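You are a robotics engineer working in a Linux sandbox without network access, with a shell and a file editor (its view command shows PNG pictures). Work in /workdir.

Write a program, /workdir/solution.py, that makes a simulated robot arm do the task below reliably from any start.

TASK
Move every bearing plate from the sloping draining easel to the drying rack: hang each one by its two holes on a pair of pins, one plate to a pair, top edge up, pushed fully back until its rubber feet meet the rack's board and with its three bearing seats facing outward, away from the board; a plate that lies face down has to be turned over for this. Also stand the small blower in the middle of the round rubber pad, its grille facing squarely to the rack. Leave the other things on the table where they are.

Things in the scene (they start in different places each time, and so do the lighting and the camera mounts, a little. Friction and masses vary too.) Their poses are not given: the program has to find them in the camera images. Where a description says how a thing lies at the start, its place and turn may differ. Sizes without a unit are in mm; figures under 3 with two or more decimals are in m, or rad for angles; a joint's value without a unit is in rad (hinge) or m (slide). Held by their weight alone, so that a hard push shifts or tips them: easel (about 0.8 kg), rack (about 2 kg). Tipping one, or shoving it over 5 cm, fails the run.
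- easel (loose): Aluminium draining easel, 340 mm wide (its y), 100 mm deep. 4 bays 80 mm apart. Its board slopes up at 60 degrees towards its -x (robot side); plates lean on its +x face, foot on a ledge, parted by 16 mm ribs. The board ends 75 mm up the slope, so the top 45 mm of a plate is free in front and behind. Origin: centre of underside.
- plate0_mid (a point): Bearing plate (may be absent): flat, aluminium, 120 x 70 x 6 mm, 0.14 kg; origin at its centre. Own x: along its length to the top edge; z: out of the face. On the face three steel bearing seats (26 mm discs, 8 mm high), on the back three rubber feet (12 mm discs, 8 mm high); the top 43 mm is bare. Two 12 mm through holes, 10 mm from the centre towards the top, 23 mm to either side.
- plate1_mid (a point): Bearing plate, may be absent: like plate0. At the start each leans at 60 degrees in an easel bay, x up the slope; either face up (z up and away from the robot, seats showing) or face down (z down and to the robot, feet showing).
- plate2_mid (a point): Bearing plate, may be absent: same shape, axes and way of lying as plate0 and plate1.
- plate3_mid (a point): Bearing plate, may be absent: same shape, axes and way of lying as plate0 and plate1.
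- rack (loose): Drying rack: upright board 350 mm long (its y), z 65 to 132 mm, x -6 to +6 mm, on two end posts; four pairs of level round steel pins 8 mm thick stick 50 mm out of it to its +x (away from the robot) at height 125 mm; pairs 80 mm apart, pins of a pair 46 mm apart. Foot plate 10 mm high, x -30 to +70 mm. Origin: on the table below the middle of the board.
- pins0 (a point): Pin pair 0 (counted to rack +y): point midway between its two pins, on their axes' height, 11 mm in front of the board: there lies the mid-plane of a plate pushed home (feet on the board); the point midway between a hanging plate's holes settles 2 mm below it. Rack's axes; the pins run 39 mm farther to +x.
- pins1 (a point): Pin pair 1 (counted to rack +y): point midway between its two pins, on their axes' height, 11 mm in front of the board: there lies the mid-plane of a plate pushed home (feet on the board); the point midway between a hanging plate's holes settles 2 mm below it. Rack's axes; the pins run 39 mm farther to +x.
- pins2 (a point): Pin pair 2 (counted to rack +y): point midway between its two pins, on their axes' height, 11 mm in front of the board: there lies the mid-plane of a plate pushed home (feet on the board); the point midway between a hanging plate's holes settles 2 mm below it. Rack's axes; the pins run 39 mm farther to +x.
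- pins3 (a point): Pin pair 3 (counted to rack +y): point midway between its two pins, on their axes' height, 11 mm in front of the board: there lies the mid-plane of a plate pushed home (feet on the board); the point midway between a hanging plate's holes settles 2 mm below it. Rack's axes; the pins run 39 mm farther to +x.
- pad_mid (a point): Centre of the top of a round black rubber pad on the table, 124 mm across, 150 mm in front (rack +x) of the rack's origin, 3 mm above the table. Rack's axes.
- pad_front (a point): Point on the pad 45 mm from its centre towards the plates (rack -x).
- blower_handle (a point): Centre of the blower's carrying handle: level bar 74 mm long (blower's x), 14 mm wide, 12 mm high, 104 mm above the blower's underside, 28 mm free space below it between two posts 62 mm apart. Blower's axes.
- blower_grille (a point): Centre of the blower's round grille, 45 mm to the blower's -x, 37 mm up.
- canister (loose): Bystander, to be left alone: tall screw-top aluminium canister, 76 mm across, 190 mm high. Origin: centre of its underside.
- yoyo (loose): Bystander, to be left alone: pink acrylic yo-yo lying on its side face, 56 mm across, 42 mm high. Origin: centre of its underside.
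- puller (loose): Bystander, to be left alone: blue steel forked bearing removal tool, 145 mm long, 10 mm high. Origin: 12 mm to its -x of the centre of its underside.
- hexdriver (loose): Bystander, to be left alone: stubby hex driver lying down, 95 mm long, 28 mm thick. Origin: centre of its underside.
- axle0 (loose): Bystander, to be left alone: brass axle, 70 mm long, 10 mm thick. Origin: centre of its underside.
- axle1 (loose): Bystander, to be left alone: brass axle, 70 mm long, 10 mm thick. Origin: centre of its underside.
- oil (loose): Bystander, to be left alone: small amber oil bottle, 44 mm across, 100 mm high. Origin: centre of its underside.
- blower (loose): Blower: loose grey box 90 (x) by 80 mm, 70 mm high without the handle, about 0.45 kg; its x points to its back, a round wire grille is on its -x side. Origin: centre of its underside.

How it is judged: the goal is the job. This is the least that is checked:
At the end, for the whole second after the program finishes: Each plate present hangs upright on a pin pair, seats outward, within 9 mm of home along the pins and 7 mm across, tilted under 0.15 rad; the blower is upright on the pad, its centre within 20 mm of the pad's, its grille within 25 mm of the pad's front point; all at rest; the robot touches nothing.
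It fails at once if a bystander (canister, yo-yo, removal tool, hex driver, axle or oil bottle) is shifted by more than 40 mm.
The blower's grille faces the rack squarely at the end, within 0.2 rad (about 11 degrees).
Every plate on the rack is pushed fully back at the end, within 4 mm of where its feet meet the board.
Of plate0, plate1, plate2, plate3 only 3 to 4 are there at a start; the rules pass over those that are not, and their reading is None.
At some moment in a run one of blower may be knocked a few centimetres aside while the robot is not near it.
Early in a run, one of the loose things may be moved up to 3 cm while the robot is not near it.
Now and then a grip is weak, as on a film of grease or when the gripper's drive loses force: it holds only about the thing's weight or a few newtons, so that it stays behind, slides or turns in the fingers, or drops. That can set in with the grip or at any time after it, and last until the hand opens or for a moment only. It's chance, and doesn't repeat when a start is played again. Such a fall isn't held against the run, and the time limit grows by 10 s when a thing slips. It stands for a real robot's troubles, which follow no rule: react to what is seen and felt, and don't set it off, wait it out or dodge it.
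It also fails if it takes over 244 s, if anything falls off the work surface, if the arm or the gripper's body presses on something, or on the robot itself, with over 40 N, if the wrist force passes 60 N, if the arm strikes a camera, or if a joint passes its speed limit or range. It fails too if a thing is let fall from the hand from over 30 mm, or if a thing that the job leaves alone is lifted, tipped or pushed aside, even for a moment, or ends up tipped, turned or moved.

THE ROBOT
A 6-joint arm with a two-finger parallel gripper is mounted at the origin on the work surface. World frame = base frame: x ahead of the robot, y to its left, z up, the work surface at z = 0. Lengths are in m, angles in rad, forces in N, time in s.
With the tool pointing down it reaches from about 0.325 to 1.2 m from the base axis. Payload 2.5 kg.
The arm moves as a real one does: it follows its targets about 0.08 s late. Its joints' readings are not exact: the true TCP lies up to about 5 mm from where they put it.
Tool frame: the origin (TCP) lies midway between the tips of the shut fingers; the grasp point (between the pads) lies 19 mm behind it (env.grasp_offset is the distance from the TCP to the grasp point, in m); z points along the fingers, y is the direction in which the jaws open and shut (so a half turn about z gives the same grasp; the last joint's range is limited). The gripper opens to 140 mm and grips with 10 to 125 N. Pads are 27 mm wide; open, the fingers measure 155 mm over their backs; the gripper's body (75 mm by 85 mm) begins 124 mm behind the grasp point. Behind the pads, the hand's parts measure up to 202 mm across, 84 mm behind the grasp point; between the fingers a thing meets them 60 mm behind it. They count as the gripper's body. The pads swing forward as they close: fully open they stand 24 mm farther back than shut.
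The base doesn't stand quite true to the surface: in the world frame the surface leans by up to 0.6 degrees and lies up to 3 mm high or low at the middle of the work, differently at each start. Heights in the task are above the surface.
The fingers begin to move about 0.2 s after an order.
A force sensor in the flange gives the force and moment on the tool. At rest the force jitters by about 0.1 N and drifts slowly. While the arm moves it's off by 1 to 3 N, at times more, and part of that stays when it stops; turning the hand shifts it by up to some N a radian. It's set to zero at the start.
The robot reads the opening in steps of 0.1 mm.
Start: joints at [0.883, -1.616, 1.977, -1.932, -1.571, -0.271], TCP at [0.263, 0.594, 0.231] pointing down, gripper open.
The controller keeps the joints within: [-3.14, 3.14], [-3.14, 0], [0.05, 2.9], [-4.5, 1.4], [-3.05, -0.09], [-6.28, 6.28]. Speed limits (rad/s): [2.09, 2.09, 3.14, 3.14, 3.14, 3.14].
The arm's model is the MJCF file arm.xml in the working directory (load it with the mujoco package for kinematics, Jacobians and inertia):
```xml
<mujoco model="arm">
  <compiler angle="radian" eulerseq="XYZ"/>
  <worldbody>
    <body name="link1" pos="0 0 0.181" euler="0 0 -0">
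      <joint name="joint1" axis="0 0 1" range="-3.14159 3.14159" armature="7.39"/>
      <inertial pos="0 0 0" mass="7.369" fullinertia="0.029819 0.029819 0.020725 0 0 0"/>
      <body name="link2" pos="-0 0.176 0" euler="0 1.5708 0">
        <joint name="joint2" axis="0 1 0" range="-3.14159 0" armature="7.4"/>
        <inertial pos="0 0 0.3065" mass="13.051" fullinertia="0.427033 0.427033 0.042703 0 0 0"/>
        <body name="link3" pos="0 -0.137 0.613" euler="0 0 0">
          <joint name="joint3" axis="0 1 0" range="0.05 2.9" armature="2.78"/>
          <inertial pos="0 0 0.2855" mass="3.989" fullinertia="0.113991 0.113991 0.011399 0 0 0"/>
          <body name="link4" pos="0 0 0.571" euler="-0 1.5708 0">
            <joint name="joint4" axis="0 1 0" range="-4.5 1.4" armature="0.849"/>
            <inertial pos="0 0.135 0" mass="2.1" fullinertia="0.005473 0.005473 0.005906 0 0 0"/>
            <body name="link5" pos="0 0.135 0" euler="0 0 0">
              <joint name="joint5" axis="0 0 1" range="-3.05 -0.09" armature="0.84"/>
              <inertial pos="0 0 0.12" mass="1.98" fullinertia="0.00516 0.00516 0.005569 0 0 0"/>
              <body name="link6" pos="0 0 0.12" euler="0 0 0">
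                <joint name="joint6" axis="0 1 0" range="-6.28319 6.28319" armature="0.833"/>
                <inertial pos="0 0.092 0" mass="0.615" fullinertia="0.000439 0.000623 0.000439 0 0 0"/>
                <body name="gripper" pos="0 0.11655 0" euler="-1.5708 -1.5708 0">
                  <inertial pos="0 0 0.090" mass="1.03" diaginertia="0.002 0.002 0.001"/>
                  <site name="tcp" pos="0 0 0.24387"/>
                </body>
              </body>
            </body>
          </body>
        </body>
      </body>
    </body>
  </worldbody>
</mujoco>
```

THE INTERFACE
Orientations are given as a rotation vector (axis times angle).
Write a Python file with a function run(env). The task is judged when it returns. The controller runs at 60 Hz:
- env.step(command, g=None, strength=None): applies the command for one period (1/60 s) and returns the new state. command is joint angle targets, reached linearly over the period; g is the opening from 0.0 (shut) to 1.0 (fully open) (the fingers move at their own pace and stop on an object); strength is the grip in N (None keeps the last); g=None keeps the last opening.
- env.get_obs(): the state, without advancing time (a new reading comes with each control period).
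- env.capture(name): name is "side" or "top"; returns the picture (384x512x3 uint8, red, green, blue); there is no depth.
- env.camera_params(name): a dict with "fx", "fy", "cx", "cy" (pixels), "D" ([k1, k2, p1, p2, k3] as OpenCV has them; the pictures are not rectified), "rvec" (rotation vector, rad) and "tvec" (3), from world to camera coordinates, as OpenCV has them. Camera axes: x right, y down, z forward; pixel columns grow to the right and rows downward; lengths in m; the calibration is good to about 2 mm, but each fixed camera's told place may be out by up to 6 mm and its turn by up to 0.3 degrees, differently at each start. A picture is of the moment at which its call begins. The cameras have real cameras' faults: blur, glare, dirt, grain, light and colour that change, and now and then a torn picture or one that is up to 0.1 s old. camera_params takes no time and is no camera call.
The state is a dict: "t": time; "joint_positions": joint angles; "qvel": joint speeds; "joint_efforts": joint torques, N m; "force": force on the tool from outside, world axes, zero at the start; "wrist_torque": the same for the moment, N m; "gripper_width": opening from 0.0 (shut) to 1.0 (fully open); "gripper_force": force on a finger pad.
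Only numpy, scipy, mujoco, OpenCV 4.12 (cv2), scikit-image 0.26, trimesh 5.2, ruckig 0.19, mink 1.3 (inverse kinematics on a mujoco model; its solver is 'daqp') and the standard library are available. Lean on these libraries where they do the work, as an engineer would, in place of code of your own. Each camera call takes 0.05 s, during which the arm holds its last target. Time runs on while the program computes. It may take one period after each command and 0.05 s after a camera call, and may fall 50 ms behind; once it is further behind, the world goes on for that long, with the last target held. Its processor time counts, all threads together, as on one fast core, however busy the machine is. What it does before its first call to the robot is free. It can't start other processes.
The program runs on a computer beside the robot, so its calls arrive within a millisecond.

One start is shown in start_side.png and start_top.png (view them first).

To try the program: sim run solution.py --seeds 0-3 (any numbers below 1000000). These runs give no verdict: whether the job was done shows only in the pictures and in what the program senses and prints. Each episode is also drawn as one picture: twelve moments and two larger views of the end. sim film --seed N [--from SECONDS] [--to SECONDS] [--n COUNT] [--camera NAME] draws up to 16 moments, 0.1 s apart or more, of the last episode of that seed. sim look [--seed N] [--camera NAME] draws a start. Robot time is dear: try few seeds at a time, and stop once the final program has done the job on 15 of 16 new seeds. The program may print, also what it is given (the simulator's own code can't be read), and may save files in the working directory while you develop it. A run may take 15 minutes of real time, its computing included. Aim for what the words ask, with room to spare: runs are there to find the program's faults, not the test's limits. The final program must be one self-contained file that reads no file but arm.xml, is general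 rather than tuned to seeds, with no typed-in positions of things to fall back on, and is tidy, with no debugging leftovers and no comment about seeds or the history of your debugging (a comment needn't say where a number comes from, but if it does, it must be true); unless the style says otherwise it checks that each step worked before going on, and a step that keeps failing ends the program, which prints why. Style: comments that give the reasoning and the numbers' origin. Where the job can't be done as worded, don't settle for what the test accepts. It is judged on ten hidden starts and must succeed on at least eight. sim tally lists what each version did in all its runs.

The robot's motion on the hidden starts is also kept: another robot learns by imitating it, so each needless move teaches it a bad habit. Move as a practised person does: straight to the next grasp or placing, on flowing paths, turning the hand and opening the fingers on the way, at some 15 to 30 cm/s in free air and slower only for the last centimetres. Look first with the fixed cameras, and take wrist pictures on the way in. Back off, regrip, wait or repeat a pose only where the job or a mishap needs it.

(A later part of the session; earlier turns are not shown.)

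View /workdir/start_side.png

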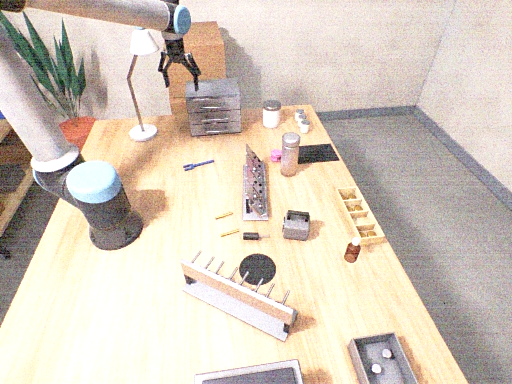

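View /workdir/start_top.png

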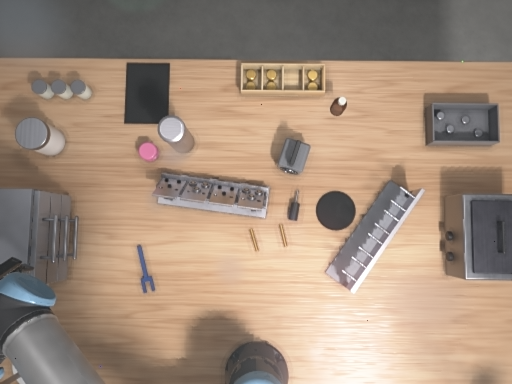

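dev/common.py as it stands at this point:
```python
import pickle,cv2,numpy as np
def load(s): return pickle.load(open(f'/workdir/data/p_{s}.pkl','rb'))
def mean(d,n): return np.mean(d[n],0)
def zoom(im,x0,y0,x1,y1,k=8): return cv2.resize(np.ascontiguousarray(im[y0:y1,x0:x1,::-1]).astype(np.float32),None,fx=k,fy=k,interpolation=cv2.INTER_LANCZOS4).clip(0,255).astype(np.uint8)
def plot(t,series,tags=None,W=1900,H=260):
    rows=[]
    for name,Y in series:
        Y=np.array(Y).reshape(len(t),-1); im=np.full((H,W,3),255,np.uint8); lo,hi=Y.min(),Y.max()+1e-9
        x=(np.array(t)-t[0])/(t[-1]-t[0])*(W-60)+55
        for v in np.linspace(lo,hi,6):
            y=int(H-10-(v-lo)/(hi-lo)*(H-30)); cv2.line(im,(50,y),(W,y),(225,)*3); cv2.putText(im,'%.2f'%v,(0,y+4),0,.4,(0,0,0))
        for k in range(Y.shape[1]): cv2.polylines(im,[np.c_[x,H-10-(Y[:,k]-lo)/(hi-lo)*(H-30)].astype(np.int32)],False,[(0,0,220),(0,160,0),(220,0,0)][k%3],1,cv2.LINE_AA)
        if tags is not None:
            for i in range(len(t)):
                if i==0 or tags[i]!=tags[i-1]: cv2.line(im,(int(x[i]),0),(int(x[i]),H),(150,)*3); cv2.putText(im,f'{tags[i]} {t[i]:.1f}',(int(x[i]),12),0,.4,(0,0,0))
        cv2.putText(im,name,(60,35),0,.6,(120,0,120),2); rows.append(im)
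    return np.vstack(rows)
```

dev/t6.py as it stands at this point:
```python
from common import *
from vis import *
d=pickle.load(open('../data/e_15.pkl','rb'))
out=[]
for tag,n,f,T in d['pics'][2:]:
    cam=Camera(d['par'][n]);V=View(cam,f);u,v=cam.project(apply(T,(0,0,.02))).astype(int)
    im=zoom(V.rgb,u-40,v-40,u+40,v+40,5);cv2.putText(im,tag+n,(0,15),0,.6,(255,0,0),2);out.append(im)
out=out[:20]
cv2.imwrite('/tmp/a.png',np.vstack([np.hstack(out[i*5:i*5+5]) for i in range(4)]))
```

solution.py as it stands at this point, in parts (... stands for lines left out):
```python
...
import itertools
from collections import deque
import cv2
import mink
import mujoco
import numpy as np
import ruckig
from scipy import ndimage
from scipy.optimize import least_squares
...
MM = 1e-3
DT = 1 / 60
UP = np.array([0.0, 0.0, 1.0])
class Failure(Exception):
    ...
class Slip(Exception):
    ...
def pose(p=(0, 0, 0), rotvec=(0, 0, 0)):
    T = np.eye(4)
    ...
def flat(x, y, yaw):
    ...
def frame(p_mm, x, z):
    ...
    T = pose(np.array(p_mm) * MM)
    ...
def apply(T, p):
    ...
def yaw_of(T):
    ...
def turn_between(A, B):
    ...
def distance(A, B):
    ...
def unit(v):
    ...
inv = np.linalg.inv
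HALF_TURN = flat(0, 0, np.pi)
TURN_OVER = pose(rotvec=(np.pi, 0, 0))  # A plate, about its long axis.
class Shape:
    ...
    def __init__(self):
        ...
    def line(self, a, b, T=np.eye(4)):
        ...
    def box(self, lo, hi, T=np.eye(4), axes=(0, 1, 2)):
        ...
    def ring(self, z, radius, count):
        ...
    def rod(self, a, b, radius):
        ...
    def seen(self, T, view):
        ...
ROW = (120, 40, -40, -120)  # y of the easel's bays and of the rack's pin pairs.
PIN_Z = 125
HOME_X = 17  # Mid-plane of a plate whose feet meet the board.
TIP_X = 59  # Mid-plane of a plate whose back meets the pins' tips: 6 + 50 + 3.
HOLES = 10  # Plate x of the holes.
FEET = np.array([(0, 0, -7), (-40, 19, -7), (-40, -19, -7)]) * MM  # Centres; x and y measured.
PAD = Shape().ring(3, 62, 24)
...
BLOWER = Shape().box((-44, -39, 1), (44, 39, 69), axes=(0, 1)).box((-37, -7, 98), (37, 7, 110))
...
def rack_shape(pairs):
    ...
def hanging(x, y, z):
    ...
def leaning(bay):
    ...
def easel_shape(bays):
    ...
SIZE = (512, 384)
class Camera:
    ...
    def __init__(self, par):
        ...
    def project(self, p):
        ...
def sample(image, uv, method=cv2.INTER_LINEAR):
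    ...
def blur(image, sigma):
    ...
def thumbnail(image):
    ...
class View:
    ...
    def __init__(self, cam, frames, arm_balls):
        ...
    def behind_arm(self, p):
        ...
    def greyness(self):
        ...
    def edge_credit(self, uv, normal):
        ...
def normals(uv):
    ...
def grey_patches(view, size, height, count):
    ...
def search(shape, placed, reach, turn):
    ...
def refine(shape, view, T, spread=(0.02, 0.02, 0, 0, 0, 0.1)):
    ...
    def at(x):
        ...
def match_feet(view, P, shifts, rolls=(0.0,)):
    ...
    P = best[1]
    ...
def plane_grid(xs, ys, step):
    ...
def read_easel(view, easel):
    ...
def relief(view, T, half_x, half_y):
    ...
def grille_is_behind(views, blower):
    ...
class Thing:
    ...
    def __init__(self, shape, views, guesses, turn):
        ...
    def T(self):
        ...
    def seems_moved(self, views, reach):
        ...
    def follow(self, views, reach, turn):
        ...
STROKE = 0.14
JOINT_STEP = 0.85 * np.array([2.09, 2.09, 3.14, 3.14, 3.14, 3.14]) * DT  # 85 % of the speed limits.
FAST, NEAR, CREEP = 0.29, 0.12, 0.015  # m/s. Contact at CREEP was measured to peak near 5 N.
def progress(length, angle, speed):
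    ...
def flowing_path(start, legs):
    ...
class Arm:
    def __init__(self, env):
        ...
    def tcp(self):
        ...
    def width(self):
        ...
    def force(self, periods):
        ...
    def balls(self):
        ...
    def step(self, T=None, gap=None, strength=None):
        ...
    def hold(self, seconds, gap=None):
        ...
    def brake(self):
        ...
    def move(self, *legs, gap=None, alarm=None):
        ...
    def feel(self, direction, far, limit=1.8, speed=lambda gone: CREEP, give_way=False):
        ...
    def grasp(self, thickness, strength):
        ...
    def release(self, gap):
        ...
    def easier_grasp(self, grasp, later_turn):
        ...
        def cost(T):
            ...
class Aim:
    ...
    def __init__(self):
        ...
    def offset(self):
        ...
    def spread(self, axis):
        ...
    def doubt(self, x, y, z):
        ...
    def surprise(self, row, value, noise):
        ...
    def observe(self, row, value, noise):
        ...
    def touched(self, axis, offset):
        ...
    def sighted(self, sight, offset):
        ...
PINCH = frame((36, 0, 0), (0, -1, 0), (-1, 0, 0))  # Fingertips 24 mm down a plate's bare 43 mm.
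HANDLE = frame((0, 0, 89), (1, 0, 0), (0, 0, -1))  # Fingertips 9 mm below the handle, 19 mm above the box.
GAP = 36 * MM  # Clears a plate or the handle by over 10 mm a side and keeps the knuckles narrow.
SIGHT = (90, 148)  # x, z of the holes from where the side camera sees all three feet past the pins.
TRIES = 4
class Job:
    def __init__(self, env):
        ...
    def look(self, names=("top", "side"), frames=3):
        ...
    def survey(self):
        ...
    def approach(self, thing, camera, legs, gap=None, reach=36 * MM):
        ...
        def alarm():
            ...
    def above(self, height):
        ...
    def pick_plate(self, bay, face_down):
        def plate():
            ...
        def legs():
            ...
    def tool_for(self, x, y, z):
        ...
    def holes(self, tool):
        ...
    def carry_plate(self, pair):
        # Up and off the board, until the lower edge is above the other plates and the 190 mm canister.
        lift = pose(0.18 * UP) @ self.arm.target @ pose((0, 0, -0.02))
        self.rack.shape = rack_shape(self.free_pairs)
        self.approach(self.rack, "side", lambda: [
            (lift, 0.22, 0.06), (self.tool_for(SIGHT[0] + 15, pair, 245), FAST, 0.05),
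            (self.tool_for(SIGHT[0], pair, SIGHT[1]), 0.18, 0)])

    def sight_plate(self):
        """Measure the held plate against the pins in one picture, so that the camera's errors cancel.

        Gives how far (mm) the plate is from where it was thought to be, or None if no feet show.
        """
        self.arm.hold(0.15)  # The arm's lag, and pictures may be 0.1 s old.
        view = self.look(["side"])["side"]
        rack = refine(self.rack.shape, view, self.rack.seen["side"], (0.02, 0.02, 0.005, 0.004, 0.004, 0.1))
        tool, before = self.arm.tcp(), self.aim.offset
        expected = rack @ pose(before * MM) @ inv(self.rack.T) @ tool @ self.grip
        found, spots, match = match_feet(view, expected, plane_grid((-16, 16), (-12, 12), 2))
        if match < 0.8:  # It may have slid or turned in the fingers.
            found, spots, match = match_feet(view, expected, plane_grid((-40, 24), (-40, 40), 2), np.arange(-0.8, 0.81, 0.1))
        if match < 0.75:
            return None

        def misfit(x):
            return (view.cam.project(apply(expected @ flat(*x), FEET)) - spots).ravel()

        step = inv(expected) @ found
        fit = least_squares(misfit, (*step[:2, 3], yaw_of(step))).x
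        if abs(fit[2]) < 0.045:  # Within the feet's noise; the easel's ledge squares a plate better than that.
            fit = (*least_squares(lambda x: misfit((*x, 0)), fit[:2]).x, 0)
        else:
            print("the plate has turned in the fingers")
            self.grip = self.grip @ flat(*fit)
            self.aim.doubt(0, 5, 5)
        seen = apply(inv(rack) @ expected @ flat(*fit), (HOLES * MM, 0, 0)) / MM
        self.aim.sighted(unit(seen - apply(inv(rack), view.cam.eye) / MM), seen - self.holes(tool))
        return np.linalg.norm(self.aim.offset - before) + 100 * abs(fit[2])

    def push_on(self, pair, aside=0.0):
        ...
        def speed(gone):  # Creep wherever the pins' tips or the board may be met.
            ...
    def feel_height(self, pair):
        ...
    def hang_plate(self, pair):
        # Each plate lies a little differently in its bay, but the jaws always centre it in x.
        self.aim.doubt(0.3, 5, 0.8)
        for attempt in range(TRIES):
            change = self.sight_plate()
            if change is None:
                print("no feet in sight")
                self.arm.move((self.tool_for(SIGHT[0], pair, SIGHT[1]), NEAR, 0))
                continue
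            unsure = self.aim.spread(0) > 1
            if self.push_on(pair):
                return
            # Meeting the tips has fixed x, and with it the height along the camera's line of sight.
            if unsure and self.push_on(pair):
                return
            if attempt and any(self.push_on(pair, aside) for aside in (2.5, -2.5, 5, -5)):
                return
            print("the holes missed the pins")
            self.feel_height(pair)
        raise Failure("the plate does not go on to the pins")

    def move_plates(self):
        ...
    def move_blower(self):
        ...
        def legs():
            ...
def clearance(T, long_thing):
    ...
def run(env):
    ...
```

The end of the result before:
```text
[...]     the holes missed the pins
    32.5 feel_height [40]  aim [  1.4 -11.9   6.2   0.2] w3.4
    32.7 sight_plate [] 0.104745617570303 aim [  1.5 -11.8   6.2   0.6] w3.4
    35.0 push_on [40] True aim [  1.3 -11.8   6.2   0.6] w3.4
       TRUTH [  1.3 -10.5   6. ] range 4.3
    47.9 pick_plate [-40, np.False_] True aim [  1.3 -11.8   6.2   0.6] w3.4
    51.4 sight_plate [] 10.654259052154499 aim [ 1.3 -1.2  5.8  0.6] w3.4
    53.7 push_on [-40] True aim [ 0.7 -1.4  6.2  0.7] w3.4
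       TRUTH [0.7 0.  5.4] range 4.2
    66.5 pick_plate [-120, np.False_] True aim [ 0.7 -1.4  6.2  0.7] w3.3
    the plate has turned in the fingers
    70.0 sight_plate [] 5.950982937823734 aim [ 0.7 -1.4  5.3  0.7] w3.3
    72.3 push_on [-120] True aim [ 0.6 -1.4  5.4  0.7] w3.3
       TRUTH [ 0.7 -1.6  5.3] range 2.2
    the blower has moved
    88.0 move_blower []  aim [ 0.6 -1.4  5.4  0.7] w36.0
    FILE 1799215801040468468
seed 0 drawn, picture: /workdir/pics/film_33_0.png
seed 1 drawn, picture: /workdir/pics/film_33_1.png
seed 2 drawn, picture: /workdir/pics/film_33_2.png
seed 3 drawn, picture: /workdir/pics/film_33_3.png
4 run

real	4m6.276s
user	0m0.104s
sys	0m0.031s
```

View /workdir/pics/film_33_2.png

```bash
cd /workdir/dev; cat > t12.py <<'E'
import sys; sys.path.insert(0,'/workdir')
from solution import *
from common import *
np.set_printoptions(linewidth=200,suppress=True,precision=1)
def cases(seeds):
  for s in seeds:
    L=pickle.load(open(f'../data/r_{s}.pkl','rb'));cam=Camera(L['par']['side']);ev=None
    for e in L['ev']:
        if e['name']=='sight_plate': ev=e
        if e['name']=='truth':
            V=View(cam,[p[2] for p in L['pics'][ev['npic']-3:ev['npic']]],np.zeros((0,4)))
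            h=apply(inv(ev['R'])@ev['tcp']@ev['grip'],(.01,0,0))/MM+e['off']
            yield s,V,ev,h
if __name__=='__main__':
  out=[]
  for s,V,ev,h in cases(range(4)):
    sh=rack_shape(ev['free']);rack=refine(sh,V,ev['rack']['side'],(0.02, 0.02, 0.005, 0.004, 0.004, 0.1))
    P=rack@hanging(*h); _,sp,m=match_feet(V,P,plane_grid((-4,4),(-4,4),1))
    uv=V.cam.project(apply(P,FEET)); J=np.array([V.cam.project(apply(P,FEET+d))[0]-uv[0] for d in np.eye(3)[:2]*MM]).T
    print(s,h,round(m,2),'feet dz,dy',(np.linalg.solve(J,(sp-uv).T).T*(1,-1)).ravel(),'rack',rack[:3,3]*1e3,np.degrees(turn_between(ev['R'],rack)).round(2).tolist())
    u,v=uv.mean(0).astype(int);k=8
    im=cv2.resize((V.lum[v-25:v+35,u-35:u+25]*120).clip(0,255).astype(np.uint8),None,fx=k,fy=k,interpolation=cv2.INTER_CUBIC)[...,None].repeat(3,2)
    for p in np.r_[V.cam.project(apply(rack,sh.seen(rack,V)))[:,::2].reshape(-1,2),uv,V.cam.project(apply(P,np.array([(x,y,-3) for x in(-60,60) for y in(-35,35)]+[(10,23,-3),(10,-23,-3)])*MM))]: cv2.circle(im,tuple(((p-(u-35,v-25)+.5)*k).astype(int).tolist()),1,(0,255,0),-1)
    out.append(im)
  cv2.imwrite('/tmp/a.png',np.vstack([np.hstack(out[i*4:i*4+4]) for i in range(4)]))
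E
python t12.py
```

View /tmp/a.png

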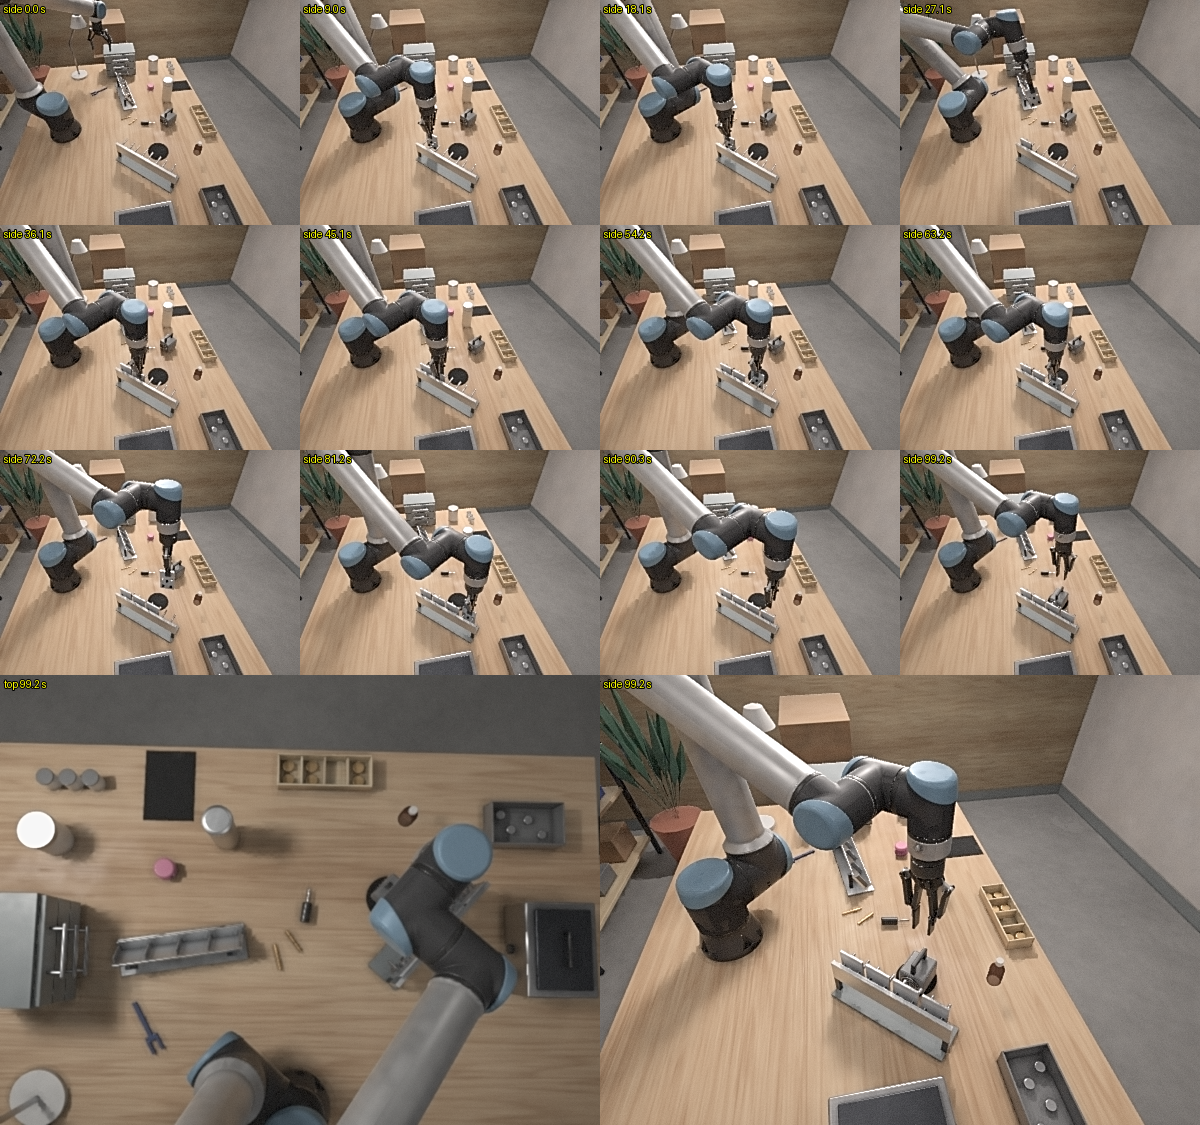

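```text
0 [ 92.1 123.7 152.1] 0.94 feet dz,dy [-1.3 -0.7 -0.4 -0.7 -0.9 -0.3] rack [ 504.8 -298.2    0.6] [0.22, -0.14, -0.27]
0 [ 90.7  30.3 148.8] 0.94 feet dz,dy [-1.6 -1.2  0.3 -1.  -0.1 -0.8] rack [ 505.1 -298.4    0.3] [0.36, -0.25, 0.04]
0 [ 90.3 -29.5 148.4] 0.94 feet dz,dy [ 0.2 -1.6  1.3 -1.3  2.4 -1.7] rack [ 505.  -298.    -1.2] [0.32, -0.29, 0.17]
0 [  90.5 -117.3  147.6] 0.94 feet dz,dy [-1.  -2.   2.  -1.9  0.7 -2.1] rack [ 504.8 -296.8   -4.3] [0.27, -0.22, 0.17]
1 [ 92.6 117.  151.4] 0.91 feet dz,dy [-1.9 -0.7  0.4 -1.1 -0.7 -0.5] rack [ 527.1 -189.5   -0.7] [0.03, -0.12, -0.26]
1 [ 91.3  47.7 148.8] 0.9 feet dz,dy [-1.9 -0.7  3.3 -1.8  0.2 -1.4] rack [ 526.3 -191.4    1.3] [0.07, -0.14, 0.05]
1 [ 88.8 -40.7 148.1] 0.91 feet dz,dy [-2.2 -0.1  1.3 -1.5  0.3 -1.3] rack [ 526.4 -190.9    0.1] [-0.05, -0.04, -0.02]
1 [  89.8 -115.7  148.9] 0.92 feet dz,dy [ 0.1  0.5  3.2  0.5  0.7 -0.3] rack [ 527.  -190.6   -0.8] [-0.07, 0.08, 0.02]
2 [ 97.5 108.6 158.2] 0.94 feet dz,dy [-0.3  1.1  1.5  1.2 -0.1  2.2] rack [ 461.7 -354.    -8.9] [-0.08, -0.15, 0.04]
2 [ 89.9  41.1 147.8] 0.94 feet dz,dy [ 0.1  0.   1.7 -0.7  2.7 -0.2] rack [ 461.3 -354.3   -9.7] [-0.01, -0.12, 0.58]
2 [ 88.9 -49.9 147.3] 0.96 feet dz,dy [ 0.1 -0.6  3.1 -0.6  3.6 -1.1] rack [ 461.  -354.9   -9.2] [-0.06, -0.09, 0.59]
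2 [  89.6 -118.4  147.8] 0.95 feet dz,dy [ 1.3 -0.5  3.6 -1.6  3.4 -1.3] rack [ 461.7 -353.8  -12.2] [0.05, 0.07, 0.69]
3 [ 90.5 108.4 154.4] 0.93 feet dz,dy [-1.3 -0.   1.2 -0.2  0.1  0.7] rack [ 555.  -188.    -6.3] [-0.28, -0.4, -0.0]
3 [ 89.9  41.5 147.6] 0.93 feet dz,dy [-0.8 -0.9  3.  -1.6  2.  -1.4] rack [ 554.2 -188.3   -6.9] [-0.14, -0.22, 0.64]
3 [ 89.3 -27.9 146.9] 0.88 feet dz,dy [-0.7 -1.   1.6 -0.8  4.2 -2.2] rack [ 554.2 -187.6   -8.2] [-0.0, -0.32, 0.78]
3 [  90.  -120.7  146.1] 0.88 feet dz,dy [-0.3 -0.5  3.8 -3.8 -0.6 -0.6] rack [ 554.4 -187.    -9. ] [0.14, -0.2, 0.77]
```

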